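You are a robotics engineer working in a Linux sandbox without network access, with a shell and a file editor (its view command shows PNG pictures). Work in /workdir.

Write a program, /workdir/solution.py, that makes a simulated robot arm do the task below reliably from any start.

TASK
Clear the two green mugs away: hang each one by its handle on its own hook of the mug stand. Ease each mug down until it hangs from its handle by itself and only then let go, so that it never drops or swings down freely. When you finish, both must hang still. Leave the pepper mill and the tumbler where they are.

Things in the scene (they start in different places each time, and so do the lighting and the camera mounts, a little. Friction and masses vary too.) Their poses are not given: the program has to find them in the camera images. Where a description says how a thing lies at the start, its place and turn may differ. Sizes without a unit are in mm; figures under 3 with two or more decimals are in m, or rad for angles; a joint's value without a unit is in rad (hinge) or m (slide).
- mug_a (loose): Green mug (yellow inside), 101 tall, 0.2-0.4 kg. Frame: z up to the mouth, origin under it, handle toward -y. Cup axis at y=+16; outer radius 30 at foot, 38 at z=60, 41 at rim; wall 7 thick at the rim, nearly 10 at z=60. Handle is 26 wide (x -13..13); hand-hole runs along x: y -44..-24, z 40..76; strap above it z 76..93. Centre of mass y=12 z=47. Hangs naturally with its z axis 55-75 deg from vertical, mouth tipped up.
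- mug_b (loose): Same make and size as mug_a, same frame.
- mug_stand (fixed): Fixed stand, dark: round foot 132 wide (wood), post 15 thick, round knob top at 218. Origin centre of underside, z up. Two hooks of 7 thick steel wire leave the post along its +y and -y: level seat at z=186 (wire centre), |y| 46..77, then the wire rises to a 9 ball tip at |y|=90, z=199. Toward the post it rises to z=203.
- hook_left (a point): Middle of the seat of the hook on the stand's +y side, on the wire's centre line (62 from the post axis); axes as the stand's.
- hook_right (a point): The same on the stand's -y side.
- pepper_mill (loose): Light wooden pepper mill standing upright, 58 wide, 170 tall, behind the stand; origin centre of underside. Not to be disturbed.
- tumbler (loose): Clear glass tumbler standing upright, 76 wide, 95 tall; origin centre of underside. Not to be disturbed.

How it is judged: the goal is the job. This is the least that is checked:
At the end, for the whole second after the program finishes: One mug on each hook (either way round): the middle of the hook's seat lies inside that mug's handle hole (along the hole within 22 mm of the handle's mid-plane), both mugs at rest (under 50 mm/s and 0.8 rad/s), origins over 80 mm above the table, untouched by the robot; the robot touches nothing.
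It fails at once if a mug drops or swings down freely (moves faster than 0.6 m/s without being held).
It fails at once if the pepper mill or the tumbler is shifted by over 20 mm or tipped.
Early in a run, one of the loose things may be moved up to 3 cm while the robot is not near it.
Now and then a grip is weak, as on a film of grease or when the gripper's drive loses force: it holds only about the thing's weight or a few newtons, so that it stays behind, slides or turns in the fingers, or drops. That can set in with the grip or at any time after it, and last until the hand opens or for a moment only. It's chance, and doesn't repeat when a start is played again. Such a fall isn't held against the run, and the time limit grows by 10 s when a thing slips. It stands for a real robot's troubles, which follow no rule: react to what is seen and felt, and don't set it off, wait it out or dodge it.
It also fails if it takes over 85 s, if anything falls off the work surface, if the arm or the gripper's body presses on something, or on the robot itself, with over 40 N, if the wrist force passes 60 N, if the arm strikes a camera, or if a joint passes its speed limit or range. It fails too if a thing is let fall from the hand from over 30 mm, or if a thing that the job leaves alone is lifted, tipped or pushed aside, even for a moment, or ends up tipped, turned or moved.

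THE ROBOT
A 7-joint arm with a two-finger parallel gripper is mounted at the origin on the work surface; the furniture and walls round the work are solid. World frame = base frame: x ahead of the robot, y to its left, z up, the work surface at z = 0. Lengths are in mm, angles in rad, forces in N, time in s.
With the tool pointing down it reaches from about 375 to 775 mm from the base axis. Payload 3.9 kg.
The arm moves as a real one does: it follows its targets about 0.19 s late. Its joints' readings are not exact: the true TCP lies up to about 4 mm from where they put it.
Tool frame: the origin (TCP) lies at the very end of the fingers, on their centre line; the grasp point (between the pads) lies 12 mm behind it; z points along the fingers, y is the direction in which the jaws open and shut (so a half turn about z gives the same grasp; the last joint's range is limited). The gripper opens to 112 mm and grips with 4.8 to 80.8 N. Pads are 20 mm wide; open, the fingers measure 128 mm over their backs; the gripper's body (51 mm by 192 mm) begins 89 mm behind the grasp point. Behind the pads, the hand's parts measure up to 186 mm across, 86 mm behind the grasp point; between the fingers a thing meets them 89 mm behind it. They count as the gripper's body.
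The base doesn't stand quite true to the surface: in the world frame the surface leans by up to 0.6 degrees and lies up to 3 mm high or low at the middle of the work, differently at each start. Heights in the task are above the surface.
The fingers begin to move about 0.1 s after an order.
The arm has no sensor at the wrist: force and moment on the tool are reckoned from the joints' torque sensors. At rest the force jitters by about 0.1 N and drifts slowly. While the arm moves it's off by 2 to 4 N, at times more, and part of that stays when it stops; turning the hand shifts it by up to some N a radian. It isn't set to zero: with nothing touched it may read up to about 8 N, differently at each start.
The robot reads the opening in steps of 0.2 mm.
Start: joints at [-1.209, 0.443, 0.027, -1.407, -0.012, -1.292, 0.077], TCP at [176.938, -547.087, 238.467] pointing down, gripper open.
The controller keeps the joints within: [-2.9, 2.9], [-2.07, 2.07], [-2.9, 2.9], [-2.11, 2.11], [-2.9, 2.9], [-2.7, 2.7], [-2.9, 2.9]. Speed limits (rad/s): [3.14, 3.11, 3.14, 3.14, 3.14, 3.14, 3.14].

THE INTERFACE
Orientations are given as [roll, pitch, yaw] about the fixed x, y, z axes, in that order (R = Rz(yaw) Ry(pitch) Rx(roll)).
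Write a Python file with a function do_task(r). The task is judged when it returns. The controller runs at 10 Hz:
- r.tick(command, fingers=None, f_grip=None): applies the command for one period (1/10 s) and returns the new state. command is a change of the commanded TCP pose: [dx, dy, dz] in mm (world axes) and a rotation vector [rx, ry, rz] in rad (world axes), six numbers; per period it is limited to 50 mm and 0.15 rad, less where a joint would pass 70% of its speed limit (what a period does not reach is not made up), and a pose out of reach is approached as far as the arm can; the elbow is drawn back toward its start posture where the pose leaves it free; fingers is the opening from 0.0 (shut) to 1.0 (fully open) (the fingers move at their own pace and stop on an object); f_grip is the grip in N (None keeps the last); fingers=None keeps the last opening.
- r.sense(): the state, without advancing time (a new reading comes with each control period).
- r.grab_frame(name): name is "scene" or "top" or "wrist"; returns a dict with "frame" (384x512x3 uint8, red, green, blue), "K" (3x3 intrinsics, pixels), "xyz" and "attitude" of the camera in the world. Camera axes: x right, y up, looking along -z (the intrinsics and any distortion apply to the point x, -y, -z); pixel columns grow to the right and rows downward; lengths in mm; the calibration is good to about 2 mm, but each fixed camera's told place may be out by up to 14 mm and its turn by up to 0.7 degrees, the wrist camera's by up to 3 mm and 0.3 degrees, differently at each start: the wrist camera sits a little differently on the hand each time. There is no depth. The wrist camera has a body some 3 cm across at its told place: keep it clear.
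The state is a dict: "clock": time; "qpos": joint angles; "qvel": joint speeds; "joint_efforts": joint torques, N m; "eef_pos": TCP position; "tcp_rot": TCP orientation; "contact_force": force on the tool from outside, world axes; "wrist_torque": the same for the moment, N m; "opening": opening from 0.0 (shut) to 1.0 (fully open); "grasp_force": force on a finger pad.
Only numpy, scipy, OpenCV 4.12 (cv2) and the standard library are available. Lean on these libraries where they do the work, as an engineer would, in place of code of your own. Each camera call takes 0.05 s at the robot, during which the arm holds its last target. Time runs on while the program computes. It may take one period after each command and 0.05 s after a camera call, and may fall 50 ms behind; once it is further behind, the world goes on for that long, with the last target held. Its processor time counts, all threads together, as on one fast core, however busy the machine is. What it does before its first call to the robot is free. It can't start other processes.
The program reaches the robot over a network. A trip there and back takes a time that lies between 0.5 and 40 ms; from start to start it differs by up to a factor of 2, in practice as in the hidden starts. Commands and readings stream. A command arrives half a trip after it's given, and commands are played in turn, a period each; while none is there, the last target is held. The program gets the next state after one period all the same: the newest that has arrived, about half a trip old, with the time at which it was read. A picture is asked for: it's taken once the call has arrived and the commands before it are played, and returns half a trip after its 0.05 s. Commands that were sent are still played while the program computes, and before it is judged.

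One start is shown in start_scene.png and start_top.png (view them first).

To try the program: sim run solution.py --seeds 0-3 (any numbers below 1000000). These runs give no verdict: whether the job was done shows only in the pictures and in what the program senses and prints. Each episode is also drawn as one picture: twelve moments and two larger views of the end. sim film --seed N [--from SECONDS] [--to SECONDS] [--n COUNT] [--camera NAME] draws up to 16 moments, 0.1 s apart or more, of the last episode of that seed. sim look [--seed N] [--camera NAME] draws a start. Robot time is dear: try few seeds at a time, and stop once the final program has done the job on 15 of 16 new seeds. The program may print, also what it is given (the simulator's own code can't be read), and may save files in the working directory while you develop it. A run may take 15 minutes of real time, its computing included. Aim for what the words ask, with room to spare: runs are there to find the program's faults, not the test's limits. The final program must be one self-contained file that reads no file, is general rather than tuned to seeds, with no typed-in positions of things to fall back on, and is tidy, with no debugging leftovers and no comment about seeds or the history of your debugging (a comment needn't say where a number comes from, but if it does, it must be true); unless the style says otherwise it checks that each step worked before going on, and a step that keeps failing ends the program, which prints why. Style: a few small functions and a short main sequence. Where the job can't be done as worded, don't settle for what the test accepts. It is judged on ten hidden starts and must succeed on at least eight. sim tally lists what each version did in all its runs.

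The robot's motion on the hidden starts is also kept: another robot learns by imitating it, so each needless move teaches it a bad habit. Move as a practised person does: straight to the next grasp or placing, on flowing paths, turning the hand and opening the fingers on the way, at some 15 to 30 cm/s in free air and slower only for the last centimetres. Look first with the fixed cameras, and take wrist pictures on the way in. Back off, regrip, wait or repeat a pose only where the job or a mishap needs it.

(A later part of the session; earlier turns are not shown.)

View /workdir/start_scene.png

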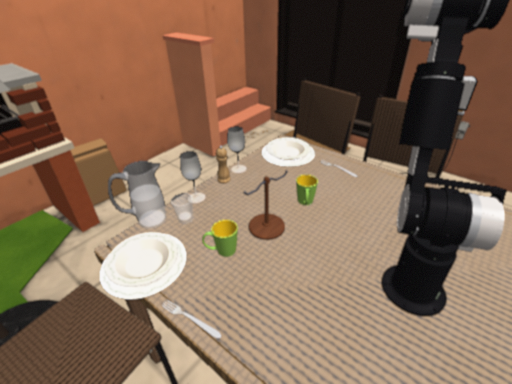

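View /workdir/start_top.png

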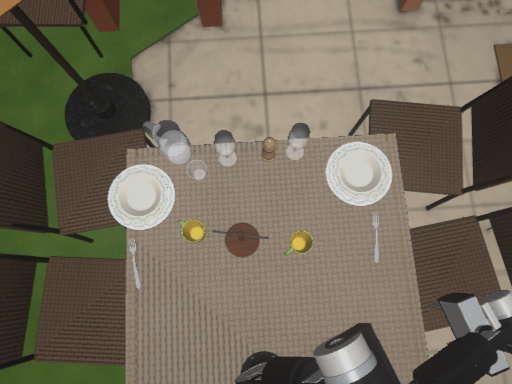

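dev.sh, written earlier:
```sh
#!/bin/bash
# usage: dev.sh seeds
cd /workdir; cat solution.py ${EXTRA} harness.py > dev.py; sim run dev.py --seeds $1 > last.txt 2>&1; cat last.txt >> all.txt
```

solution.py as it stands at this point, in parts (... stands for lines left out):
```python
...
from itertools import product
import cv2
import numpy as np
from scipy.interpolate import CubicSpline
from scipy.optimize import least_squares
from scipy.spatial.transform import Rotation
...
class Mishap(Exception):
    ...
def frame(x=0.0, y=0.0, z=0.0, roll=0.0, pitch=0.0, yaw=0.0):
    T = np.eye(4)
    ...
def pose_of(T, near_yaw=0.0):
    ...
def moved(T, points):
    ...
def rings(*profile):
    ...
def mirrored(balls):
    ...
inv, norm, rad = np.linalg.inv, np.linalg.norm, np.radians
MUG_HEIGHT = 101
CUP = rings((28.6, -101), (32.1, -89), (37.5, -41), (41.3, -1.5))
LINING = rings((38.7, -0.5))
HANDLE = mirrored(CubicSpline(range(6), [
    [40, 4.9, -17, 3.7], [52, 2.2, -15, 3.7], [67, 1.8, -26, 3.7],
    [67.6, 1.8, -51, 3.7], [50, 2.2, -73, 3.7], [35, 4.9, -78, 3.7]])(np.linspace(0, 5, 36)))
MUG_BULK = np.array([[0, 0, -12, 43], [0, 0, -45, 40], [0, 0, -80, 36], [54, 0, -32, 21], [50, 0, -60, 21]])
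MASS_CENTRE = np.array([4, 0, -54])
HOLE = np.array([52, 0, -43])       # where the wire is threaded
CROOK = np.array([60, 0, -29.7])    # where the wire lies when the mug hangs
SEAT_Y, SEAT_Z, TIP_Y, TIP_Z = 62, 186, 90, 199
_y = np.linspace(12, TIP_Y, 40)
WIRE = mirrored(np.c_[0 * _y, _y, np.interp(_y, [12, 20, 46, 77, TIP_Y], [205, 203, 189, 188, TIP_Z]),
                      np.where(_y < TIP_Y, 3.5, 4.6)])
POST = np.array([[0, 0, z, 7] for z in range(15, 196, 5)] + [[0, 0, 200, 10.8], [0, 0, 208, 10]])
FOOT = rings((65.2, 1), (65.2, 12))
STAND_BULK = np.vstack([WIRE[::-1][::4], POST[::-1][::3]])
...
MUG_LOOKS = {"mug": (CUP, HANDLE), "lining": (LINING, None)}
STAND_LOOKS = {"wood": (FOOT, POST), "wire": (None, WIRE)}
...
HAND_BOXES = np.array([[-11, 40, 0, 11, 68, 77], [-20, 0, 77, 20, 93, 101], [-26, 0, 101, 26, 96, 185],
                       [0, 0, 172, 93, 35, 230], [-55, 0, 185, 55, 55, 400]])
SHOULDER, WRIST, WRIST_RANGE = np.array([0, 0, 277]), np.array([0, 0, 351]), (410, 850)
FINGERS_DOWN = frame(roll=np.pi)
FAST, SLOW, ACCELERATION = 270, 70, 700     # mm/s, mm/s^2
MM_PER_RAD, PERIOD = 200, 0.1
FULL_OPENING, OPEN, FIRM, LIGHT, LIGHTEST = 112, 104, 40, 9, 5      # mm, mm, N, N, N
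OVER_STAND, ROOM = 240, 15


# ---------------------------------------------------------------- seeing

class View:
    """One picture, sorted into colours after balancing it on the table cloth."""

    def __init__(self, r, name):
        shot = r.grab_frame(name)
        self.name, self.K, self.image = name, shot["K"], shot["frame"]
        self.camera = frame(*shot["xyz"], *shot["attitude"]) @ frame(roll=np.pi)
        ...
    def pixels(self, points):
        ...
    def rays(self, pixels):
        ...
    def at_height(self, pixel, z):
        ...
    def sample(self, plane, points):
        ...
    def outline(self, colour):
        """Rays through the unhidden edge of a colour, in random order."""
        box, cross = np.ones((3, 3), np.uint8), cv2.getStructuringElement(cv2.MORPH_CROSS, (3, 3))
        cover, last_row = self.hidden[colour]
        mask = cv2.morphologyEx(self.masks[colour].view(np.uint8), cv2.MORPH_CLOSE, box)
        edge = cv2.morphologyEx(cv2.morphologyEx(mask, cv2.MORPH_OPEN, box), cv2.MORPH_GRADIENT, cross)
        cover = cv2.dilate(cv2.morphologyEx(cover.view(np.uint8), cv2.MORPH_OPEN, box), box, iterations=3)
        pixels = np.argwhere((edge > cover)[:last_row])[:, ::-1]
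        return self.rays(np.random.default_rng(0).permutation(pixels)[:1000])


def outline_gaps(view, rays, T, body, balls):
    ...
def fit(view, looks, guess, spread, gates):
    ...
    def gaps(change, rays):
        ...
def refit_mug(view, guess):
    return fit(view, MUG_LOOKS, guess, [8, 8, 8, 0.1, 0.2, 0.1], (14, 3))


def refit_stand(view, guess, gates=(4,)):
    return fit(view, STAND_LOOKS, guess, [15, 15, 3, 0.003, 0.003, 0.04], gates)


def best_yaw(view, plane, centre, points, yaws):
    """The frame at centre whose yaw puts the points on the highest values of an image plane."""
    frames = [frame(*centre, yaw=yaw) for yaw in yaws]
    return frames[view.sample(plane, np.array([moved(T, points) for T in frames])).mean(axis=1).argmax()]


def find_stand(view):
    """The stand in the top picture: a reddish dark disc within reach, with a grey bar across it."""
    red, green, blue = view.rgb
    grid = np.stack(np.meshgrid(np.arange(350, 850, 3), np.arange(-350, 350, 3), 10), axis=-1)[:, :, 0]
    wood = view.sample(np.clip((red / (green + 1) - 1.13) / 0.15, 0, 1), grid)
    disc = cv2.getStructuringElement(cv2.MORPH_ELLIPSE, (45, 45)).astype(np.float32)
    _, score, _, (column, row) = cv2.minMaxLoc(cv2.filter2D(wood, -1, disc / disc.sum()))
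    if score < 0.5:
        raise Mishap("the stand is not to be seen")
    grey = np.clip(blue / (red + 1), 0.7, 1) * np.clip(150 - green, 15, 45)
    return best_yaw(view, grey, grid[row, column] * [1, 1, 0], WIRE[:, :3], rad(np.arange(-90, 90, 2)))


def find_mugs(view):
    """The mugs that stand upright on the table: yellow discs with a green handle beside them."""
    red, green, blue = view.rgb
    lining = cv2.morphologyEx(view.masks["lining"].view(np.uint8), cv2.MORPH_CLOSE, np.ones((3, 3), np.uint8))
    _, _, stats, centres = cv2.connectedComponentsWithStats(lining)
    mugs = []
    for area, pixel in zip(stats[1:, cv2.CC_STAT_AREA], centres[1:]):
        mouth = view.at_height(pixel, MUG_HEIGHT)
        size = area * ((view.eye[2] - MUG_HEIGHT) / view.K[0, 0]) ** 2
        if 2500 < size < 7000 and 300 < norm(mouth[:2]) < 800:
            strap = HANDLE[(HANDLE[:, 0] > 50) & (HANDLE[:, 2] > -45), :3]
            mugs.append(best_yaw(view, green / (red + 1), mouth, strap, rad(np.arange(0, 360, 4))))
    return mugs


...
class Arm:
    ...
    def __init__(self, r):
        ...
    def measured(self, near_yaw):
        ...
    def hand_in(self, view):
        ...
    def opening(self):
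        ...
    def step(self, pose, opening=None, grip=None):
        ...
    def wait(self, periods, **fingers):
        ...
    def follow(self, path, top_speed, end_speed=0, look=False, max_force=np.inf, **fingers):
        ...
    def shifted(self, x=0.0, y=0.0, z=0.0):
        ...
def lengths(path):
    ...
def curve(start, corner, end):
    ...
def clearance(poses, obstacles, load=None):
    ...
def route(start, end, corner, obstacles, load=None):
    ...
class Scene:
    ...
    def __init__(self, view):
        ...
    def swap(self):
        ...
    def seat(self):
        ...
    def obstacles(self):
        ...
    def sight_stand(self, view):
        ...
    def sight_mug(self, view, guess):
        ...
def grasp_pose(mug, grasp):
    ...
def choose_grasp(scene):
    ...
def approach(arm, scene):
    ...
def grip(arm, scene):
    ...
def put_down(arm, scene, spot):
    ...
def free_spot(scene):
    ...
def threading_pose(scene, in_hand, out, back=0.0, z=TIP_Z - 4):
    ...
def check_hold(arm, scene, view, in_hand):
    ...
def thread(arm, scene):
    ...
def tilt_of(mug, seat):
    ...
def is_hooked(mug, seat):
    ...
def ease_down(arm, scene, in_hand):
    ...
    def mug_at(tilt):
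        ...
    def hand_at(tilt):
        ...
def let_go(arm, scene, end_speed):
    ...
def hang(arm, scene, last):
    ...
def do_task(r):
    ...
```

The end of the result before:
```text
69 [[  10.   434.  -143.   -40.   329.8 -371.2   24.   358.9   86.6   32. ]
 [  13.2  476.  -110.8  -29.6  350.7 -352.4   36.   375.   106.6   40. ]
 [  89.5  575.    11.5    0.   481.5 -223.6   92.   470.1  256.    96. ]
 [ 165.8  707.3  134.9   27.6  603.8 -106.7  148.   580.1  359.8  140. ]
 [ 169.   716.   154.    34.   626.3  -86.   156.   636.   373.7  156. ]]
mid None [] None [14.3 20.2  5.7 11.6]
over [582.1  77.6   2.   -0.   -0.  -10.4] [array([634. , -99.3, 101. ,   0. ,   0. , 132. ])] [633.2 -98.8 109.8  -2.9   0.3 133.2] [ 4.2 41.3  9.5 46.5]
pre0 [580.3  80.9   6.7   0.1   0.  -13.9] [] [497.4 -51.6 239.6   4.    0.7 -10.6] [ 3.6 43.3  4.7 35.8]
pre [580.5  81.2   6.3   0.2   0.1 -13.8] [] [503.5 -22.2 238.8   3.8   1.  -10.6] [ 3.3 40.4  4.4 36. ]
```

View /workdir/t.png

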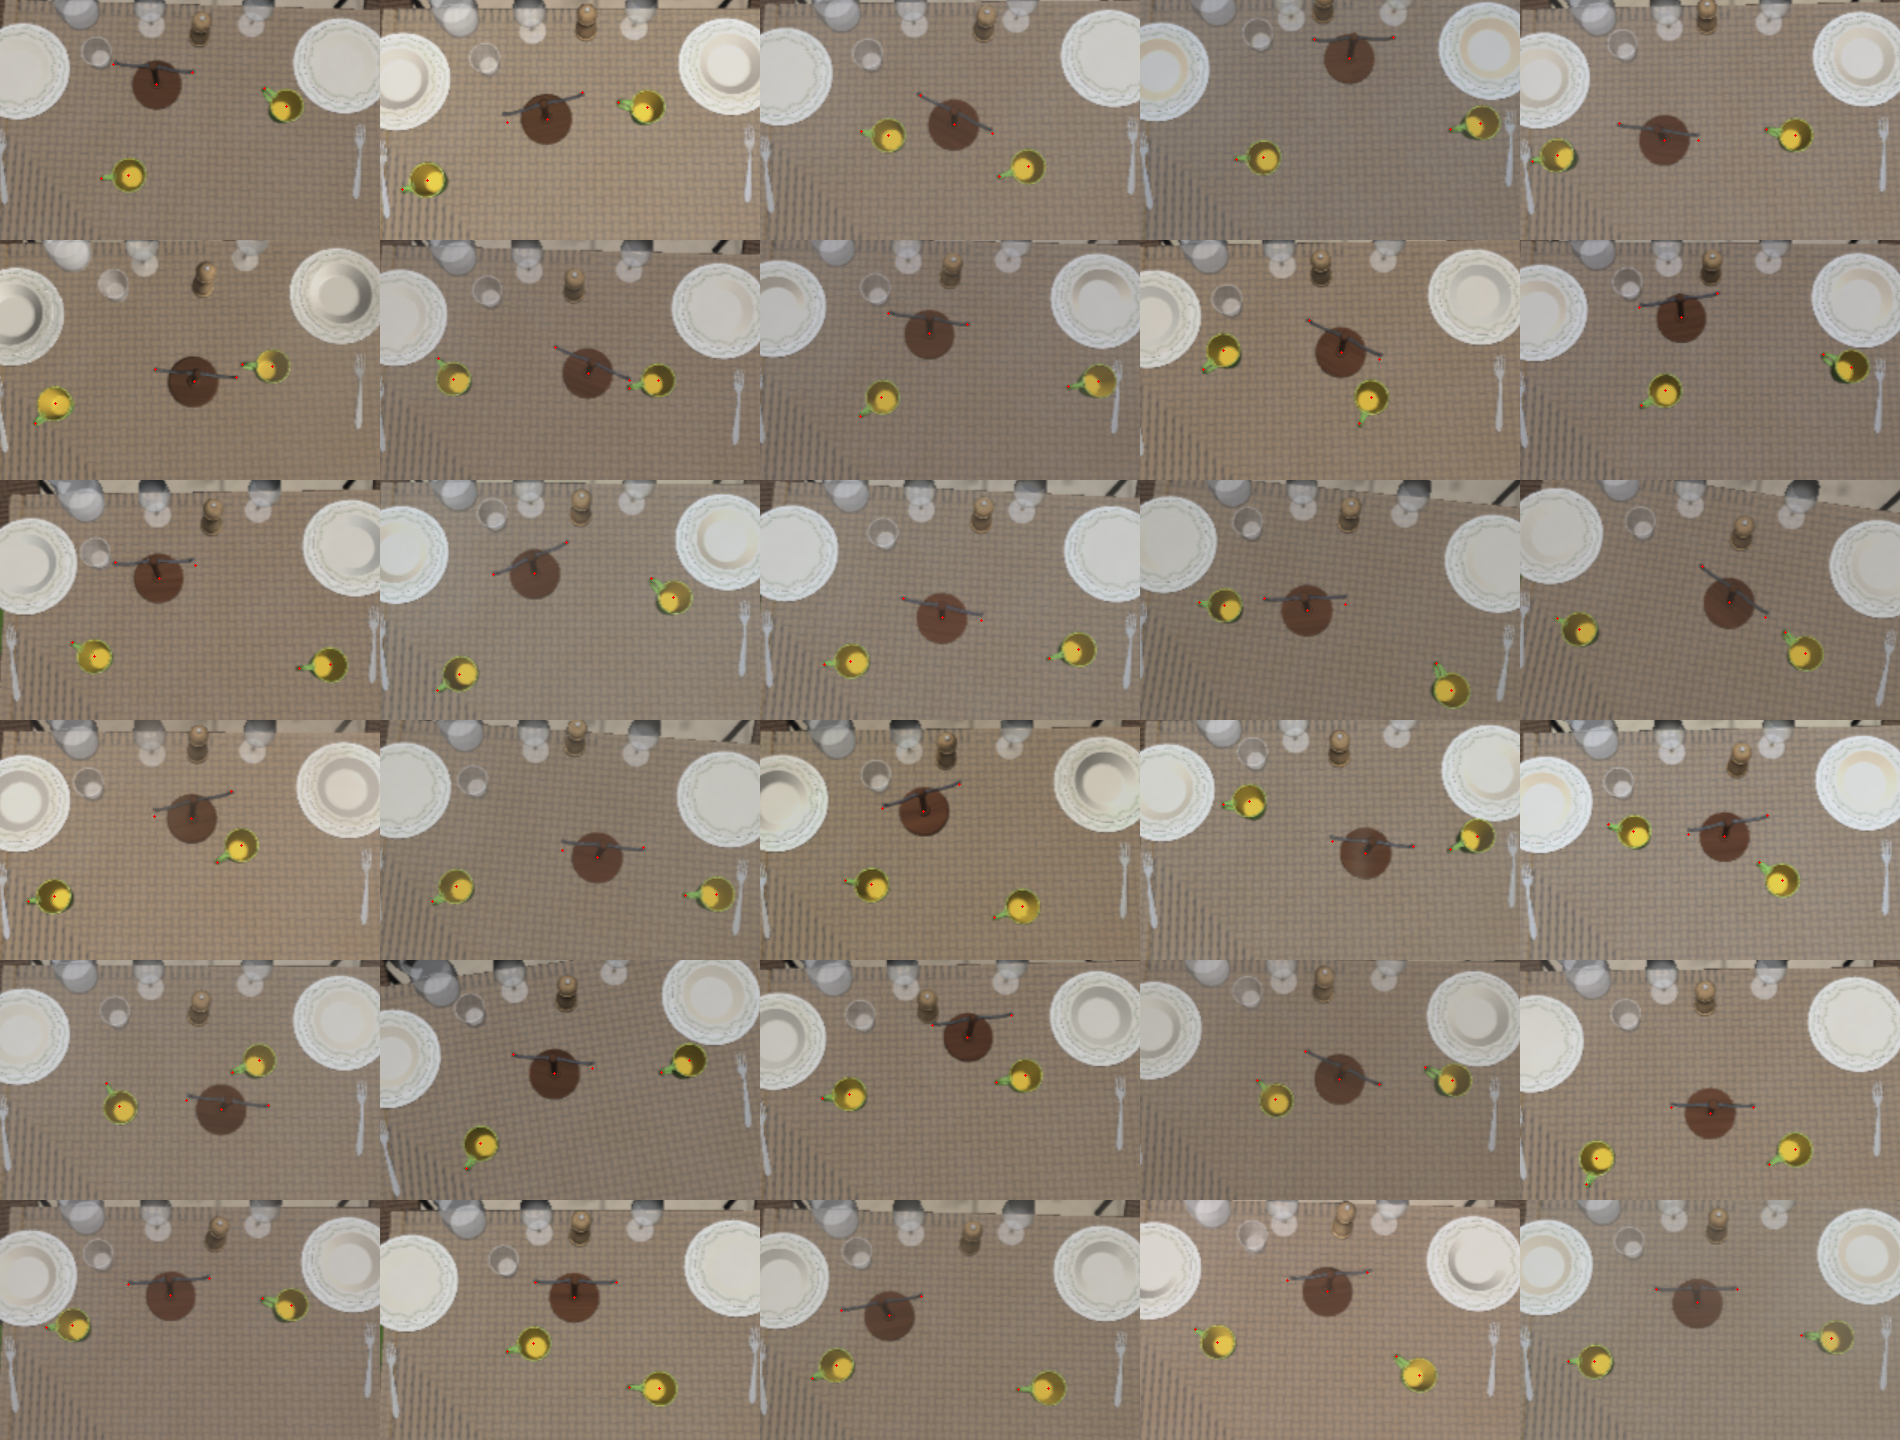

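```bash
cd /workdir; export OMP_NUM_THREADS=1 OPENBLAS_NUM_THREADS=1; python3 - <<'EOF'
s=open('solution.py').read()
a=s.index("def best_yaw");b=s.index("def find_stand")
s=s[:a]+'''def best_frame(view, plane, points, frames):
    """The one of the frames that puts the points on the highest values of an image plane."""
    return frames[view.sample(plane, np.array([moved(T, points) for T in frames])).mean(axis=1).argmax()]


'''+s[b:]
s=s.replace("""    return best_yaw(view, grey, grid[row, column] * [1, 1, 0], WIRE[:, :3], rad(np.arange(-90, 90, 2)))
""","""    x, y, _ = grid[row, column]
    return best_frame(view, grey, WIRE[:, :3],
                      [frame(x + dx, y, yaw=rad(yaw)) for dx in range(-9, 10, 3) for yaw in range(-75, 76, 3)])
""")
s=s.replace("best_yaw(view, green / (red + 1), mouth, strap, rad(np.arange(0, 360, 4)))","best_frame(view, green / (red + 1), strap, [frame(*mouth, yaw=rad(a)) for a in range(0, 360, 4)])")
s=s.replace("""        mask = cv2.morphologyEx(self.masks[colour].view(np.uint8), cv2.MORPH_CLOSE, box)
        edge = cv2.morphologyEx(cv2.morphologyEx(mask, cv2.MORPH_OPEN, box), cv2.MORPH_GRADIENT, cross)
        cover = cv2.dilate(cv2.morphologyEx(cover.view(np.uint8), cv2.MORPH_OPEN, box), box, iterations=3)
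""","""        edge = cv2.morphologyEx(despeckled(self.masks[colour]), cv2.MORPH_GRADIENT, cross)
        cover = cv2.dilate(despeckled(cover), None, iterations=3)
""").replace("box, cross = np.ones((3, 3), np.uint8), cv2","cross = cv2")
s=s.replace("""    lining = cv2.morphologyEx(view.masks["lining"].view(np.uint8), cv2.MORPH_CLOSE, np.ones((3, 3), np.uint8))
    _, _, stats, centres = cv2.connectedComponentsWithStats(lining)""","""    _, _, stats, centres = cv2.connectedComponentsWithStats(despeckled(view.masks["lining"]))""")
s=s.replace("class View:",'''def despeckled(mask):
    return cv2.morphologyEx(mask.view(np.uint8), cv2.MORPH_OPEN, np.ones((3, 3), np.uint8))


class View:''')
open('solution.py','w').write(s)
EOF
python3 off.py; ./dev.sh 0-1; cat last.txt
```

```text
71 1
82 [[  10.   440.  -143.   -36.   329.5 -376.    24.   359.5   85.6   32. ]
 [  13.2  479.5 -111.1  -29.5  350.4 -354.    36.   373.7  105.4   40. ]
 [  90.   578.    10.     0.   481.3 -224.1   92.   470.9  256.    96. ]
 [ 165.8  710.1  135.    27.   607.6 -107.5  148.   582.5  359.4  144. ]
 [ 169.   719.   154.    36.   629.6  -88.   156.   639.   376.   156. ]]
mid None [] None [ 3.9 12.4  1.4  9.9]
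over [582.   77.5   2.4  -0.   -0.  -11.3] [array([634.1, -99.4, 101. ,   0. ,   0. , 132. ])] [633.2 -98.9 109.7  -2.9   0.2 133.2] [ 4.2 35.9  4.9 39.4]
pre0 [580.3  81.1   6.    0.1   0.1 -14. ] [] [497.3 -51.5 239.4   3.9   0.6 -10.6] [ 3.9 46.3  1.3 35.6]
pre [580.4  81.2   6.2   0.2   0.1 -14. ] [] [503.5 -22.1 238.7   3.8   1.  -10.6] [ 3.4 37.2  1.3 36.7]
seed 0: ran (21.73 s)
  peaks (forces smoothed over 0.04 s; joint_speed as a share of its limit): {'wrist_N': 9.98, 'joint_speed': 0.44}
  printed:
    Both mugs hang.
    KEY 2290568247
    stand [593.0, 79.0, 0.0, 0.0, 0.0, -15.0] mugs [628.5, -115.3, 101.0, 0.0, 0.0, 132.0] [421.1, 325.4, 101.0, 0.0, 0.0, 56.0]
      0.0 > approach
      0.0    choose_grasp 4ms f1 [ 0.  0. 30.]
      0.0    route 0ms f1 room 112 len 718 off [0. 0. 0.]
      3.1    refit_stand 32ms f2 [580.9, 78.5, 0.7, 0.0, -0.0, -14.9]
      3.1 > grip
      3.1    choose_grasp 8ms f2 [ 0.  0. 30.]
      3.1    route 0ms f2 room 94 len 126 off [0. 0. 0.]
      3.9    refit_mug 56ms f3 [633.3, -98.6, 110.0, -1.0, -0.3, 132.3] hand [4.6, -17.0, -52.5, -0.7, -0.3, 0.1] wire [133.1, -29.8, 75.4] com [92.9, -92.6, -130.6]
      4.8 > thread
      5.0    route 0ms f3 room 32 len 514 off [  0. -60.   0.]
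      7.2    refit_mug 33ms f4 [489.1, -63.3, 231.8, -0.4, 0.5, -1.2] hand [-0.2, -0.4, 27.6, -0.4, 0.4, -0.1] wire [74.6, 83.8, -43.8] com [-48.9, -98.2, -8.9]
      7.2    refit_stand 32ms f4 [580.1, 81.0, 5.8, 0.1, 0.1, -14.1]
      7.8    refit_mug 29ms f5 [486.5, -36.0, 243.1, -0.1, 0.1, -14.6] hand [-0.2, -0.4, 27.4, -0.3, 0.4, -0.1] wire [62.1, 74.5, -51.2] com [-58.8, -74.0, -2.6]
      7.8    refit_stand 24ms f5 [580.4, 81.3, 5.8, 0.2, 0.1, -14.2]
      8.6 > ease_down
      9.4    refit_mug 31ms f6 [503.9, 37.3, 199.6, 0.7, -20.2, -14.2] hand [-1.8, -0.5, 27.6, 0.9, -17.3, -0.4] wire [57.0, -1.6, -29.5] com [-41.2, 1.7, -41.3]
     10.2    refit_mug 40ms f7 [514.1, 36.7, 152.7, 4.5, -61.4, -15.8] hand [-4.3, -0.8, 29.1, 3.6, -48.9, -1.3] wire [59.9, -3.9, -28.3] com [-4.3, 5.8, -61.2]
     10.7    refit_mug 48ms f8 [516.4, 34.2, 148.0, -0.8, -65.4, -10.2] hand [-3.0, -0.8, 29.9, 0.6, -52.7, 2.5] wire [60.7, -4.5, -28.0] com [-0.1, 3.9, -62.4]
     10.7 > let_go
     11.6    refit_mug 44ms f9 [516.1, 32.5, 150.1, -4.4, -65.2, -6.8] hand [4.7, -0.9, 14.2, -1.6, -52.9, 4.9] wire [58.8, -3.9, -28.6] com [0.1, 1.8, -60.5]
     11.6 > approach
     11.6    choose_grasp 4ms f9 [ 0.  0. 30.]
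     11.6    route 4ms f9 room 13 len 278 off [0. 0. 0.]
     12.8 > grip
     12.8    choose_grasp 4ms f10 [ 0.  0. 30.]
     12.8    route 4ms f10 room 146 len 127 off [0. 0. 0.]
     13.5    refit_mug 45ms f11 [411.1, 325.1, 112.4, -0.6, -0.8, 58.3] hand [1.1, -2.7, -49.0, -0.7, -0.6, -1.1] wire [-58.7, -254.8, 77.9] com [-221.9, 137.4, -134.5]
     14.4 > thread
     14.6    route 2ms f11 room 39 len 253 off [0. 0. 0.]
     15.8    refit_mug 35ms f12 [508.1, 268.4, 232.1, 0.7, -0.3, 0.5] hand [0.7, -0.6, 26.9, 0.6, 0.0, -0.4] wire [86.2, -129.0, -38.8] com [-112.3, 104.1, -14.5]
     15.8    refit_stand 44ms f12 [583.4, 83.8, 5.1, 1.1, 0.0, -14.3]
     16.4    refit_mug 21ms f13 [553.8, 226.2, 244.7, 0.7, 0.2, -14.6] hand [0.7, -0.6, 26.7, 0.6, 0.2, -0.5] wire [64.6, -72.4, -51.5] com [-60.2, 72.7, -2.8]
     16.4    refit_stand 16ms f13 [583.6, 83.1, 5.1, 1.0, 0.1, -14.1]
     17.2 > ease_down
     18.0    refit_mug 36ms f14 [537.9, 154.6, 204.2, 1.4, -17.5, -14.5] hand [-0.4, -0.6, 27.1, 1.3, -12.8, -0.8] wire [55.6, -0.0, -30.1] com [-42.0, 0.1, -38.4]
     18.8    refit_mug 36ms f15 [544.7, 154.0, 155.6, 6.4, -60.8, -17.3] hand [-3.2, -1.0, 28.6, 4.4, -43.1, -2.0] wire [58.9, -1.0, -30.5] com [-6.2, 2.9, -59.4]
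     19.4    refit_mug 39ms f16 [550.2, 154.0, 145.4, 19.2, -68.0, -30.8] hand [-2.9, -1.2, 28.6, 10.7, -50.1, -10.0] wire [61.6, 2.8, -30.0] com [1.9, 3.8, -62.3]
     19.4 > let_go
     20.4    refit_mug 32ms f17 [546.7, 151.0, 150.7, -1.5, -65.5, -11.4] hand [6.5, -3.1, -0.0, -0.5, -47.5, 1.4] wire [59.6, 0.1, -30.8] com [-1.8, -1.9, -60.2]
seed 1: ran (19.07 s)
  peaks (forces smoothed over 0.04 s; joint_speed as a share of its limit): {'wrist_N': 8.97, 'joint_speed': 0.44}
  printed:
    Both mugs hang.
    KEY 917165410
    stand [620.0, 115.0, 0.0, 0.0, 0.0, 27.0] mugs [487.1, -337.0, 101.0, 0.0, 0.0, 68.0] [459.6, 139.0, 101.0, 0.0, 0.0, 88.0]
      0.0 > approach
      0.0    choose_grasp 4ms f1 [ 0.  0. 30.]
      0.0    route 4ms f1 room 191 len 489 off [0. 0. 0.]
      2.3    refit_stand 16ms f2 None
      2.3 > grip
      2.3    choose_grasp 4ms f2 [ 0.  0. 30.]
      2.3    route 4ms f2 room 191 len 128 off [0. 0. 0.]
      3.0    refit_mug 46ms f3 [498.5, -353.5, 109.2, 0.7, 1.0, 67.5] hand [0.2, -1.1, -53.6, 1.1, 1.3, -0.7] wire [427.6, 5.0, 84.5] com [-321.8, -279.2, -130.8]
      4.0 > thread
      4.2    route 0ms f3 room 39 len 337 off [0. 0. 0.]
      5.7    refit_mug 47ms f4 [610.0, -114.1, 228.9, 3.9, 2.3, 35.7] hand [1.9, 1.8, 24.2, 4.1, 2.6, 3.3] wire [133.9, 97.3, -44.3] com [-114.3, -115.2, -11.1]
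      5.7    refit_stand 36ms f4 [626.9, 101.2, 2.8, -0.1, 0.0, 27.6]
      6.3    refit_mug 30ms f5 [637.0, -48.3, 240.5, 4.1, 1.8, 29.4] hand [1.8, 1.7, 24.3, 4.1, 2.0, 3.4] wire [64.3, 69.9, -54.7] com [-58.2, -71.6, -2.5]
      6.3    refit_stand 36ms f5 [627.6, 101.9, 1.7, -0.1, 0.4, 26.6]
      7.1 > ease_down
      7.9    refit_mug 28ms f6 [599.9, 22.4, 200.8, 3.3, -17.0, 27.1] hand [-0.2, 1.9, 23.5, 3.6, -12.2, 3.5] wire [55.3, -5.2, -30.2] com [-42.0, 6.3, -37.7]
      8.7    refit_mug 36ms f7 [609.8, 24.0, 148.6, -2.0, -63.3, 29.4] hand [-2.0, 1.9, 22.0, 1.0, -45.4, 3.6] wire [58.5, -1.4, -29.0] com [-1.7, 0.6, -59.9]
      8.7 > let_go
      9.6    refit_mug 48ms f8 [611.6, 22.8, 148.4, 0.6, -64.6, 28.4] hand [7.4, -0.8, 8.2, 2.6, -46.8, 3.4] wire [57.6, 0.1, -29.3] com [-0.2, 0.3, -59.0]
      9.6 > approach
      9.6    choose_grasp 4ms f8 [ 0.  0. 30.]
      9.6    route 4ms f8 room 17 len 235 off [0. 0. 0.]
     10.7 > grip
     10.7    choose_grasp 8ms f9 [ 0.  0. 30.]
     10.7    route 4ms f9 room 41 len 128 off [0. 0. 0.]
     11.5    refit_mug 40ms f10 [467.6, 125.8, 109.6, -1.0, 0.1, 90.0] hand [4.5, 1.6, -55.8, -0.8, 0.4, -0.7] wire [32.3, -134.6, 75.7] com [-130.1, 34.1, -132.9]
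     12.5 > thread
     12.7    route 2ms f10 room 34 len 221 off [0. 0. 0.]
     13.7    refit_mug 32ms f11 [485.3, 183.3, 224.5, 0.3, 0.5, 39.4] hand [1.0, 2.2, 26.3, 0.4, 0.8, -1.3] wire [73.8, -92.9, -35.7] com [-88.6, 75.3, -17.6]
     13.7    refit_stand 36ms f11 [628.8, 105.1, 0.5, 0.7, 0.4, 26.4]
     14.3    refit_mug 33ms f12 [512.8, 197.8, 240.0, 0.2, 0.8, 25.9] hand [1.0, 2.2, 26.3, 0.2, 1.0, -1.2] wire [65.2, -74.6, -51.6] com [-60.6, 75.1, -2.6]
     14.3    refit_stand 20ms f12 [629.4, 105.5, 0.8, 0.7, 0.4, 26.4]
     15.1 > ease_down
     15.9    refit_mug 40ms f13 [547.9, 133.4, 196.6, 1.7, -21.4, 26.7] hand [-0.5, 2.1, 27.0, 1.6, -17.0, -1.4] wire [54.4, -2.8, -30.9] com [-38.3, 2.8, -40.1]
     16.7    refit_mug 30ms f14 [557.3, 134.5, 146.8, 7.2, -64.7, 23.3] hand [-2.7, 1.4, 27.9, 5.5, -47.1, -3.2] wire [59.5, 0.6, -30.7] com [-2.2, 1.7, -60.1]
     16.7 > let_go
     17.8    refit_mug 33ms f15 [557.9, 132.6, 149.4, -3.4, -64.6, 32.0] hand [7.4, -2.3, -6.6, -1.7, -46.4, 3.1] wire [57.4, 0.3, -31.9] com [-2.4, -2.6, -57.7]
seed 0 drawn, picture: /workdir/pics/film_7_0.png
seed 1 drawn, picture: /workdir/pics/film_7_1.png
2 run
```

View /workdir/pics/film_7_1.png

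```bash
cd /workdir; cat > tr.py <<'EOF'
import pickle,sys,numpy as np
np.set_printoptions(suppress=True,linewidth=170,precision=1)
log,fr,notes=pickle.load(open(f'data/run_{sys.argv[1]}.pkl','rb'))
a,b=float(sys.argv[2]),float(sys.argv[3]);p=None
for c,f,g,s in log:
    if p is not None and a<=s['clock']<=b:
        dt=s['clock']-p['clock'];print(f"{s['clock']:.2f} dt {dt:.2f} cmd {np.linalg.norm(c[:3])*10:4.0f} {np.linalg.norm(c[3:])*10:.2f} v {np.linalg.norm(s['eef_pos']-p['eef_pos'])/dt:4.0f}",s['eef_pos'],s['contact_force'],round(s['opening']*112,1),round(s['grasp_force'],1),s['qpos'][[3,6]])
    p=s
EOF
python3 tr.py 917165410 0 13
```

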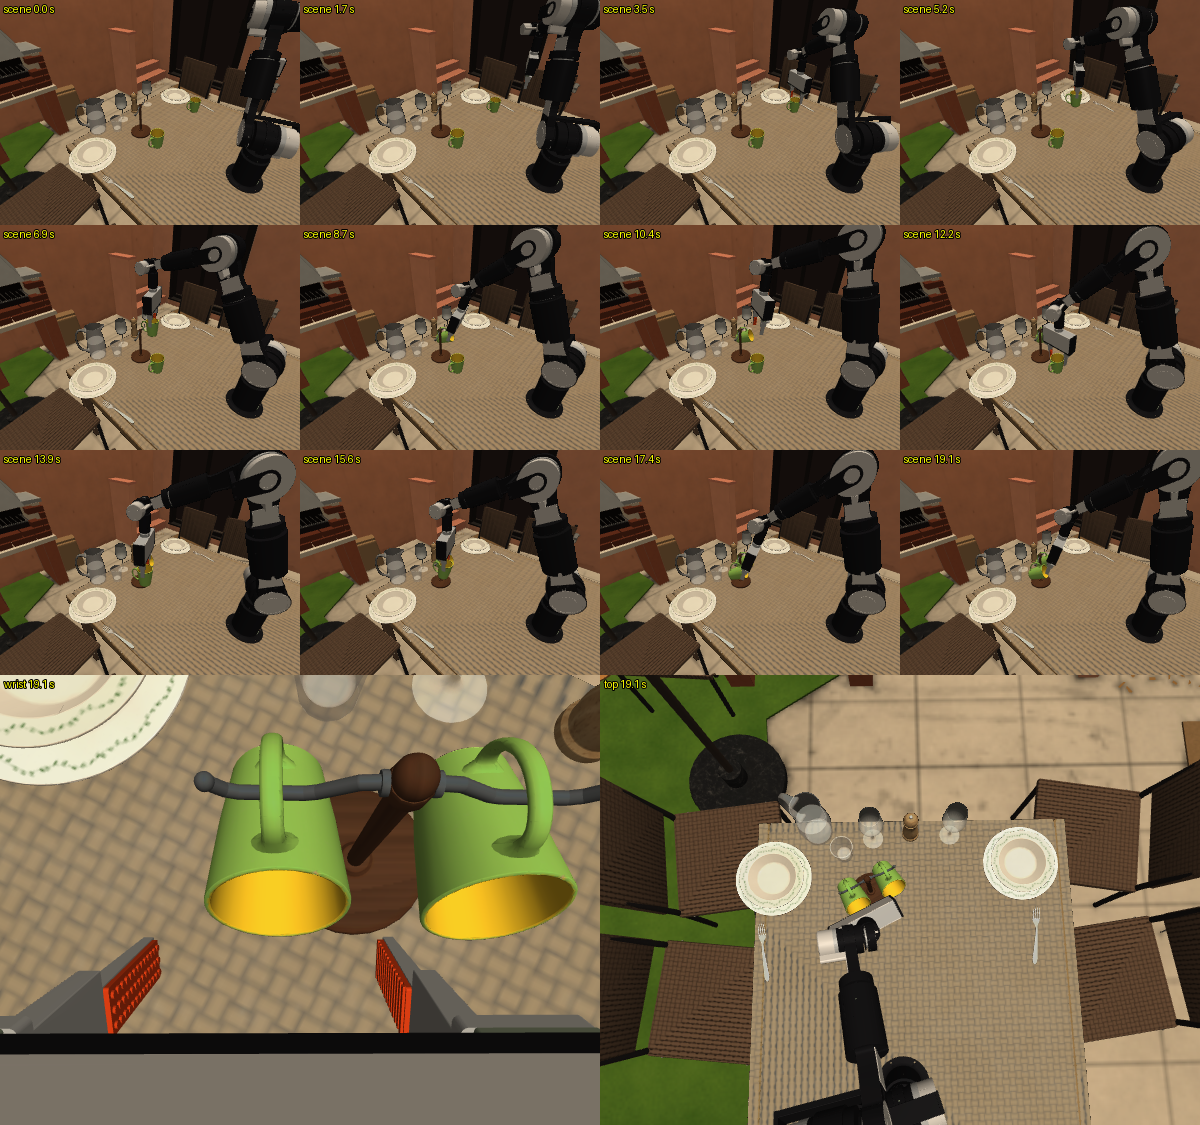

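```text
0.31 dt 0.10 cmd   64 0.68 v    2 [ 177.  -546.7  237.9] [-1.2 -1.8 -0.8] 106.3 0.0 [-1.4  0.1]
0.41 dt 0.10 cmd   99 1.02 v   38 [ 180.3 -546.2  239.5] [-0.9 -1.5 -0.2] 104.2 0.0 [-1.4  0. ]
0.51 dt 0.10 cmd  133 1.31 v   59 [ 185.2 -543.   240.6] [-0.6 -2.2  0.2] 104.0 0.0 [-1.4 -0. ]
0.61 dt 0.10 cmd  139 1.31 v   94 [ 192.7 -537.4  241.4] [ 2.2 -2.4 -1.1] 104.0 0.0 [-1.4 -0.1]
0.71 dt 0.10 cmd  146 1.31 v  125 [ 202.8 -530.2  242.4] [-1.2 -1.5 -2.2] 104.0 0.0 [-1.4 -0.2]
0.81 dt 0.10 cmd  153 1.31 v  136 [ 214.3 -522.8  243.4] [ 0.2 -0.4 -0.7] 104.0 0.0 [-1.5 -0.3]
0.91 dt 0.10 cmd  159 1.31 v  145 [ 226.4 -514.8  244.2] [1.9 1.6 0.3] 104.0 0.0 [-1.5 -0.4]
1.01 dt 0.10 cmd  165 1.31 v  152 [ 239.  -506.4  244.9] [ 0.3 -0.8 -0.4] 104.0 0.0 [-1.5 -0.5]
1.11 dt 0.10 cmd  171 1.31 v  159 [ 252.2 -497.6  245.4] [ 1.9  1.  -1.6] 104.0 0.0 [-1.5 -0.6]
1.21 dt 0.10 cmd  177 1.31 v  165 [ 265.9 -488.4  245.8] [1.3 1.4 0.4] 104.0 0.0 [-1.5 -0.7]
1.31 dt 0.10 cmd  184 1.31 v  171 [ 280.2 -478.9  246.2] [1.1 3.5 0.8] 104.0 0.0 [-1.5 -0.8]
1.41 dt 0.10 cmd  191 1.31 v  177 [ 294.9 -469.1  246.4] [ 1.5  1.5 -0.7] 104.0 0.0 [-1.5 -0.8]
1.51 dt 0.10 cmd  197 1.31 v  184 [ 310.2 -458.9  246.4] [ 1.   2.8 -0.6] 104.0 0.0 [-1.5 -0.9]
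1.61 dt 0.10 cmd  204 1.31 v  191 [ 326.2 -448.4  246.3] [ 1.4  4.1 -1.3] 104.0 0.0 [-1.5 -1. ]
1.71 dt 0.10 cmd  210 1.31 v  197 [ 342.8 -437.6  246.3] [ 0.5  3.2 -0.7] 104.0 0.0 [-1.5 -1.1]
1.81 dt 0.10 cmd  216 1.31 v  204 [ 359.8 -426.4  246.7] [-1.3  4.8 -1.5] 104.0 0.0 [-1.5 -1.2]
1.91 dt 0.10 cmd  219 1.29 v  210 [ 376.9 -414.2  247.2] [0.3 3.3 0.5] 104.0 0.0 [-1.5 -1.3]
2.01 dt 0.10 cmd  193 1.11 v  215 [ 394.5 -401.8  247.2] [-0.3  5.5 -0.1] 104.0 0.0 [-1.5 -1.4]
2.11 dt 0.10 cmd  165 0.92 v  209 [ 411.8 -390.2  246.8] [-0.1  4.7 -0.3] 104.0 0.0 [-1.5 -1.5]
2.27 dt 0.17 cmd  132 0.73 v  169 [ 434.9 -374.2  245.5] [-1.3  6.3 -0.5] 104.0 0.0 [-1.5 -1.6]
2.38 dt 0.10 cmd  212 0.00 v  106 [ 443.7 -368.5  244.9] [-1.9  6.6 -0.5] 104.0 0.0 [-1.5 -1.6]
2.48 dt 0.10 cmd  260 0.00 v  129 [ 453.7 -362.8  238.9] [-3.7  6.  -0.2] 104.0 0.0 [-1.5 -1.6]
2.58 dt 0.10 cmd  237 0.00 v  229 [ 469.1 -357.6  222.8] [-2.1  7.1 -0.6] 104.0 0.0 [-1.5 -1.6]
2.67 dt 0.10 cmd  200 0.00 v  238 [ 482.1 -355.8  202.9] [-1.9  5.7 -1.4] 104.0 0.0 [-1.5 -1.6]
2.77 dt 0.10 cmd  163 0.00 v  220 [ 491.5 -354.7  183. ] [-2.9  5.9 -0.7] 104.0 0.0 [-1.5 -1.6]
2.88 dt 0.10 cmd  125 0.00 v  195 [ 496.8 -353.4  164.3] [-1.7  5.9 -0.5] 104.0 0.0 [-1.5 -1.6]
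3.03 dt 0.16 cmd   85 0.00 v  144 [ 499.6 -352.5  141.7] [-1.   6.3 -0.3] 104.0 0.0 [-1.5 -1.6]
3.13 dt 0.10 cmd   89 0.03 v   88 [ 499.4 -352.9  132.9] [-2.   6.7 -0.3] 104.0 0.0 [-1.5 -1.6]
3.23 dt 0.10 cmd   89 0.02 v   85 [ 499.  -354.   124.4] [-1.5  5.7 -0.5] 104.0 0.0 [-1.5 -1.6]
3.33 dt 0.10 cmd   89 0.01 v   91 [ 498.6 -355.1  115.4] [-3.8  5.7 -0.5] 104.0 0.0 [-1.5 -1.6]
3.43 dt 0.10 cmd   89 0.01 v   94 [ 498.6 -354.6  106. ] [-2.2  6.4 -0. ] 104.0 0.0 [-1.5 -1.6]
3.53 dt 0.10 cmd   70 0.01 v   92 [ 498.6 -354.3   96.9] [-0.2  7.3 -2.1] 104.0 0.0 [-1.5 -1.6]
3.63 dt 0.10 cmd   12 0.00 v   83 [ 498.5 -354.1   88.5] [-1.   5.7 -2.2] 104.0 0.0 [-1.5 -1.6]
3.73 dt 0.10 cmd    0 0.00 v   55 [ 498.3 -353.8   83. ] [-1.7  6.5 -2.7] 104.0 0.0 [-1.6 -1.6]
3.83 dt 0.10 cmd    0 0.00 v   23 [ 498.2 -353.7   80.7] [-2.4  7.6 -3.3] 97.1 0.0 [-1.6 -1.6]
3.93 dt 0.10 cmd    0 0.00 v    9 [ 498.  -353.5   79.9] [0.2 6.1 0.4] 85.5 0.5 [-1.5 -1.6]
4.03 dt 0.10 cmd    0 0.00 v    4 [ 497.7 -353.3   79.6] [-1.   6.3  5.6] 80.3 39.8 [-1.5 -1.6]
4.13 dt 0.10 cmd   67 0.00 v    3 [ 497.5 -353.1   79.7] [-1.7  6.5 -0.9] 80.3 39.9 [-1.5 -1.6]
4.23 dt 0.10 cmd  133 0.00 v    9 [ 497.8 -352.9   80.6] [-2.3  6.5 -5.7] 80.3 39.9 [-1.5 -1.6]
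4.33 dt 0.10 cmd  188 0.48 v   41 [ 496.9 -352.1   84.5] [-4.1  6.1 -5.5] 80.3 39.9 [-1.5 -1.6]
4.43 dt 0.10 cmd  257 0.64 v  115 [ 499.  -348.1   95. ] [-3.3  3.5 -5.4] 80.3 39.9 [-1.5 -1.6]
4.53 dt 0.10 cmd  267 0.65 v  190 [ 505.3 -336.7  108.8] [-2.8  4.7 -4.5] 80.3 39.9 [-1.5 -1.5]
4.63 dt 0.10 cmd  267 0.62 v  237 [ 513.9 -319.4  122.6] [-2.1  4.4 -2.9] 80.3 39.9 [-1.5 -1.5]
4.73 dt 0.10 cmd  267 0.60 v  258 [ 523.5 -299.5  135.9] [-1.   5.6 -3.4] 80.3 39.9 [-1.5 -1.4]
4.83 dt 0.10 cmd  267 0.58 v  265 [ 533.6 -278.2  147.9] [-1.   5.1 -1.7] 80.3 39.9 [-1.5 -1.3]
4.93 dt 0.10 cmd  267 0.56 v  267 [ 544.  -256.1  158.6] [-1.6  4.7 -3.9] 80.3 39.9 [-1.5 -1.2]
5.03 dt 0.10 cmd  267 0.54 v  267 [ 554.6 -233.4  167.9] [-0.6  5.3 -1.8] 80.3 39.9 [-1.4 -1.1]
5.13 dt 0.10 cmd  267 0.52 v  267 [ 565.3 -210.4  176.1] [ 1.   4.9 -2.4] 80.3 40.0 [-1.4 -1. ]
5.23 dt 0.10 cmd  267 0.50 v  268 [ 576.1 -187.   183.5] [-0.2  7.3 -3.2] 80.0 40.0 [-1.4 -0.9]
5.33 dt 0.10 cmd  253 0.46 v  273 [ 587.4 -163.5  191.8] [-0.6  5.2 -3.2] 80.0 40.0 [-1.4 -0.8]
5.43 dt 0.10 cmd  216 0.38 v  270 [ 598.7 -140.3  199.7] [-1.1  3.2 -2.9] 80.0 40.0 [-1.4 -0.7]
5.53 dt 0.10 cmd  178 0.31 v  247 [ 608.7 -118.3  204.4] [ 1.6  6.1 -3.2] 80.0 40.0 [-1.3 -0.7]
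5.70 dt 0.17 cmd  139 0.24 v  189 [621.3 -89.7 208.2] [ 0.   4.6 -2.7] 80.0 40.0 [-1.3 -0.6]
5.80 dt 0.10 cmd   98 0.08 v  114 [625.8 -79.4 209.7] [ 0.6  2.9 -3.5] 80.0 40.0 [-1.3 -0.5]
5.90 dt 0.10 cmd   98 0.09 v  111 [630.2 -69.5 211.8] [-0.7  5.4 -3.5] 80.0 40.0 [-1.3 -0.5]
6.00 dt 0.10 cmd   98 0.10 v  100 [633.6 -60.4 214.1] [-1.7  3.7 -3. ] 80.0 40.0 [-1.3 -0.5]
6.10 dt 0.10 cmd   97 0.11 v   96 [636.1 -51.3 216. ] [ 0.8  4.7 -4. ] 80.0 40.0 [-1.2 -0.4]
6.26 dt 0.16 cmd   72 0.09 v   89 [637.3 -37.4 218. ] [-0.8  5.5 -2.9] 80.0 40.0 [-1.2 -0.4]
6.36 dt 0.10 cmd   66 0.14 v   60 [637.3 -31.4 218. ] [-1.1  4.8 -3.9] 80.5 18.0 [-1.2 -0.4]
6.46 dt 0.10 cmd   66 0.06 v   52 [635.3 -26.8 216.9] [ 1.1  4.1 -3.7] 80.5 18.0 [-1.2 -0.4]
6.56 dt 0.10 cmd   66 0.00 v   73 [631.2 -20.9 215.7] [ 2.5  5.6 -4.2] 80.5 18.0 [-1.3 -0.3]
6.66 dt 0.10 cmd   66 0.00 v   67 [628.6 -14.8 216.4] [ 1.7  5.1 -2.8] 80.5 18.0 [-1.3 -0.3]
6.76 dt 0.10 cmd   65 0.00 v   68 [625.8  -8.7 217.4] [ 0.8  3.3 -2.7] 80.5 18.0 [-1.3 -0.3]
6.86 dt 0.10 cmd   66 0.00 v   66 [623.   -2.7 217.6] [ 2.   5.4 -3.3] 80.5 18.0 [-1.3 -0.3]
6.96 dt 0.10 cmd   66 0.00 v   65 [620.2   3.1 216.7] [ 2.6  4.9 -2.3] 80.5 18.0 [-1.3 -0.3]
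7.06 dt 0.10 cmd   46 0.00 v   65 [617.4   8.6 214.8] [ 2.6  3.  -3.3] 80.5 18.0 [-1.3 -0.3]
7.16 dt 0.10 cmd   70 0.08 v   59 [614.9  13.5 212.6] [ 0.1  3.9 -3.3] 80.7 9.0 [-1.3 -0.3]
7.26 dt 0.10 cmd   70 0.08 v   53 [613.1  16.9 208.9] [ 0.2  3.8 -2.9] 80.7 9.0 [-1.3 -0.3]
7.36 dt 0.10 cmd   70 0.08 v   62 [611.   18.5 203.2] [-0.1  3.1 -2. ] 80.7 9.0 [-1.4 -0.3]
7.46 dt 0.10 cmd   70 0.28 v   67 [609.1  19.5 196.9] [-0.9  4.3 -3.2] 80.7 9.0 [-1.4 -0.3]
7.56 dt 0.10 cmd   70 0.27 v   69 [607.2  19.9 190.2] [ 0.7  3.8 -1.4] 80.7 9.0 [-1.4 -0.3]
7.66 dt 0.10 cmd   70 0.27 v   66 [604.9  20.4 184.1] [ 1.8  3.1 -1.7] 80.7 9.0 [-1.5 -0.3]
7.76 dt 0.10 cmd   70 0.26 v   66 [602.8  21.5 177.9] [2.1 4.  1.1] 80.7 9.0 [-1.5 -0.3]
7.92 dt 0.17 cmd   70 0.26 v   60 [600.2  21.5 168.3] [ 0.2  3.2 -0.6] 80.7 9.0 [-1.6 -0.3]
8.03 dt 0.10 cmd   68 0.28 v   48 [600.8  21.6 163.6] [2.6 3.6 0.4] 80.7 9.0 [-1.6 -0.3]
8.12 dt 0.10 cmd   69 0.27 v   58 [601.9  22.2 158. ] [1.8 4.6 1.2] 80.7 9.0 [-1.6 -0.4]
8.22 dt 0.10 cmd   69 0.27 v   64 [603.8  23.1 152. ] [1.6 6.1 0.3] 80.7 9.0 [-1.6 -0.4]
8.32 dt 0.10 cmd   69 0.27 v   66 [606.2  23.9 146. ] [1.8 5.4 1.9] 80.7 9.0 [-1.7 -0.4]
8.43 dt 0.10 cmd   69 0.26 v   64 [609.3  24.3 140.3] [0.7 7.  1.8] 80.7 9.0 [-1.7 -0.4]
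8.53 dt 0.10 cmd   60 0.23 v   63 [613.1  24.2 135.2] [2.3 7.5 3.6] 80.7 9.0 [-1.7 -0.4]
8.62 dt 0.10 cmd    0 0.00 v   56 [616.5  24.9 130.9] [1.9 6.5 4.1] 80.7 5.0 [-1.7 -0.4]
8.72 dt 0.10 cmd    0 0.00 v   32 [618.5  25.6 128.5] [2.3 5.  3.7] 80.7 5.0 [-1.7 -0.5]
8.88 dt 0.16 cmd    0 0.00 v   10 [619.5  25.7 127.2] [2.2 5.8 5.5] 80.7 5.0 [-1.7 -0.5]
8.98 dt 0.10 cmd    0 0.00 v   21 [617.9  25.2 126. ] [-1.7  4.6 -0.2] 87.6 0.0 [-1.7 -0.5]
9.08 dt 0.10 cmd    0 0.00 v    7 [617.6  25.3 125.4] [-0.1  3.8  0.5] 99.2 0.0 [-1.7 -0.5]
9.18 dt 0.10 cmd   59 0.00 v   12 [617.3  25.5 124.3] [-0.2  3.2  0.7] 103.5 0.0 [-1.7 -0.5]
9.28 dt 0.10 cmd  118 0.00 v    3 [617.3  25.9 124.2] [-0.4  4.   1.1] 104.0 0.0 [-1.7 -0.5]
9.38 dt 0.10 cmd  177 0.00 v   42 [613.8  25.9 126.5] [-0.5  4.1 -1.1] 104.0 0.0 [-1.8 -0.5]
9.48 dt 0.10 cmd  166 0.00 v  128 [607.6  22.1 137.2] [ 1.1  2.6 -0.7] 104.0 0.0 [-1.8 -0.5]
9.64 dt 0.16 cmd  133 0.00 v  162 [598.4  15.1 160.1] [-0.2  3.5  1.4] 104.0 0.0 [-1.8 -0.5]
9.74 dt 0.10 cmd  145 1.05 v  115 [592.7  12.6 169.8] [0.4 3.9 2.2] 104.0 0.0 [-1.8 -0.5]
9.84 dt 0.10 cmd  168 1.29 v  130 [582.6  10.1 177.5] [-1.5  2.7 -1. ] 104.0 0.0 [-1.8 -0.5]
9.94 dt 0.10 cmd  160 1.29 v  139 [576.3  14.7 189.1] [-1.1  2.9 -0.8] 104.0 0.0 [-1.7 -0.6]
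10.04 dt 0.10 cmd  154 1.29 v  153 [569.8  21.6 201.1] [0.5 3.3 1.3] 104.0 0.0 [-1.7 -0.7]
10.14 dt 0.10 cmd  152 1.29 v  153 [562.   29.2 211.9] [0.7 3.7 1.2] 104.0 0.0 [-1.7 -0.8]
10.24 dt 0.10 cmd  153 1.29 v  142 [553.4  36.  220.9] [-1.5  4.2 -0.5] 104.0 0.0 [-1.6 -0.8]
10.34 dt 0.10 cmd  157 1.29 v  138 [544.   43.  228.1] [-0.7  3.9  0.2] 104.0 0.0 [-1.6 -0.9]
10.44 dt 0.10 cmd  146 1.15 v  149 [533.8  52.6 233.4] [-0.7  5.4  1. ] 104.0 0.0 [-1.6 -1. ]
10.54 dt 0.10 cmd  128 0.97 v  146 [524.5  63.1 237.6] [-3.3  5.3 -2.6] 104.0 0.0 [-1.6 -1.1]
10.70 dt 0.16 cmd  108 0.79 v  123 [512.6  78.  241.5] [-2.9  5.9 -1.3] 104.0 0.0 [-1.6 -1.1]
10.80 dt 0.10 cmd  212 0.11 v   87 [506.1  83.8 241.1] [-0.9  4.6  1. ] 104.0 0.0 [-1.6 -1.2]
10.90 dt 0.10 cmd  260 0.14 v  138 [496.8  91.6 234.4] [-2.3  4.9  0.4] 104.0 0.0 [-1.7 -1.2]
11.00 dt 0.10 cmd  236 0.13 v  205 [487.7 102.8 219.8] [-2.5  5.4 -1.2] 104.0 0.0 [-1.7 -1.2]
11.10 dt 0.10 cmd  200 0.11 v  208 [479.4 112.  203.2] [-4.3  6.3 -1.7] 104.0 0.0 [-1.7 -1.2]
11.20 dt 0.10 cmd  163 0.09 v  198 [473.4 117.4 185. ] [-4.7  4.3  0. ] 104.0 0.0 [-1.8 -1.2]
11.30 dt 0.10 cmd  125 0.07 v  190 [469.3 120.8 166.8] [-3.   4.6 -1.6] 104.0 0.0 [-1.8 -1.2]
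11.46 dt 0.16 cmd   84 0.04 v  143 [466.  123.1 144.5] [-3.8  4.8  0.2] 104.0 0.0 [-1.9 -1.2]
11.56 dt 0.10 cmd   89 0.14 v   95 [466.4 123.8 135.1] [-3.6  5.8 -0.4] 104.0 0.0 [-1.9 -1.2]
11.66 dt 0.10 cmd   89 0.07 v   97 [466.7 124.4 125.4] [-3.8  4.2 -0.8] 104.0 0.0 [-1.9 -1.2]
11.76 dt 0.10 cmd   89 0.05 v   99 [467.2 124.9 115.5] [-3.4  6.  -2.2] 104.0 0.0 [-1.9 -1.2]
11.86 dt 0.10 cmd   89 0.05 v   96 [467.4 125.  105.9] [-3.7  3.5 -0.5] 104.0 0.0 [-1.9 -1.2]
11.96 dt 0.10 cmd   70 0.03 v   92 [467.7 125.1  96.7] [-2.8  4.9 -0. ] 104.0 0.0 [-1.9 -1.2]
12.06 dt 0.10 cmd    8 0.00 v   83 [467.8 124.8  88.5] [-3.4  4.3  0.1] 104.0 0.0 [-1.9 -1.2]
12.16 dt 0.10 cmd    0 0.00 v   53 [467.6 124.6  83.2] [-2.7  4.5 -0.9] 104.0 0.0 [-1.9 -1.2]
12.26 dt 0.10 cmd    0 0.00 v   21 [467.6 125.   81.1] [-3.6  5.2 -0.3] 97.1 0.0 [-1.9 -1.2]
12.36 dt 0.10 cmd    0 0.00 v    6 [467.5 125.1  80.5] [-1.4  4.9  2.3] 85.5 0.8 [-1.9 -1.2]
12.46 dt 0.10 cmd    0 0.00 v    3 [467.4 125.   80.4] [-2.6  5.5  8.1] 80.5 40.0 [-1.9 -1.2]
12.56 dt 0.10 cmd   67 0.00 v    2 [467.1 125.   80.4] [-1.9  5.6  7.7] 80.5 40.0 [-1.9 -1.2]
12.66 dt 0.10 cmd  133 0.00 v   13 [465.9 124.8  80.7] [-4.5  5.9 -2. ] 80.5 40.0 [-1.9 -1.2]
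12.76 dt 0.10 cmd  152 0.92 v   49 [464.1 124.4  85.2] [-6.4  5.2 -3.8] 80.5 40.0 [-1.9 -1.2]
12.86 dt 0.10 cmd  196 1.26 v  128 [466.  126.3  97.7] [-3.4  5.9 -4.3] 80.5 40.0 [-1.9 -1.2]
12.96 dt 0.10 cmd  189 1.31 v  162 [468.2 130.4 113.2] [-2.3  5.4 -3.8] 80.5 40.0 [-1.8 -1.1]
```

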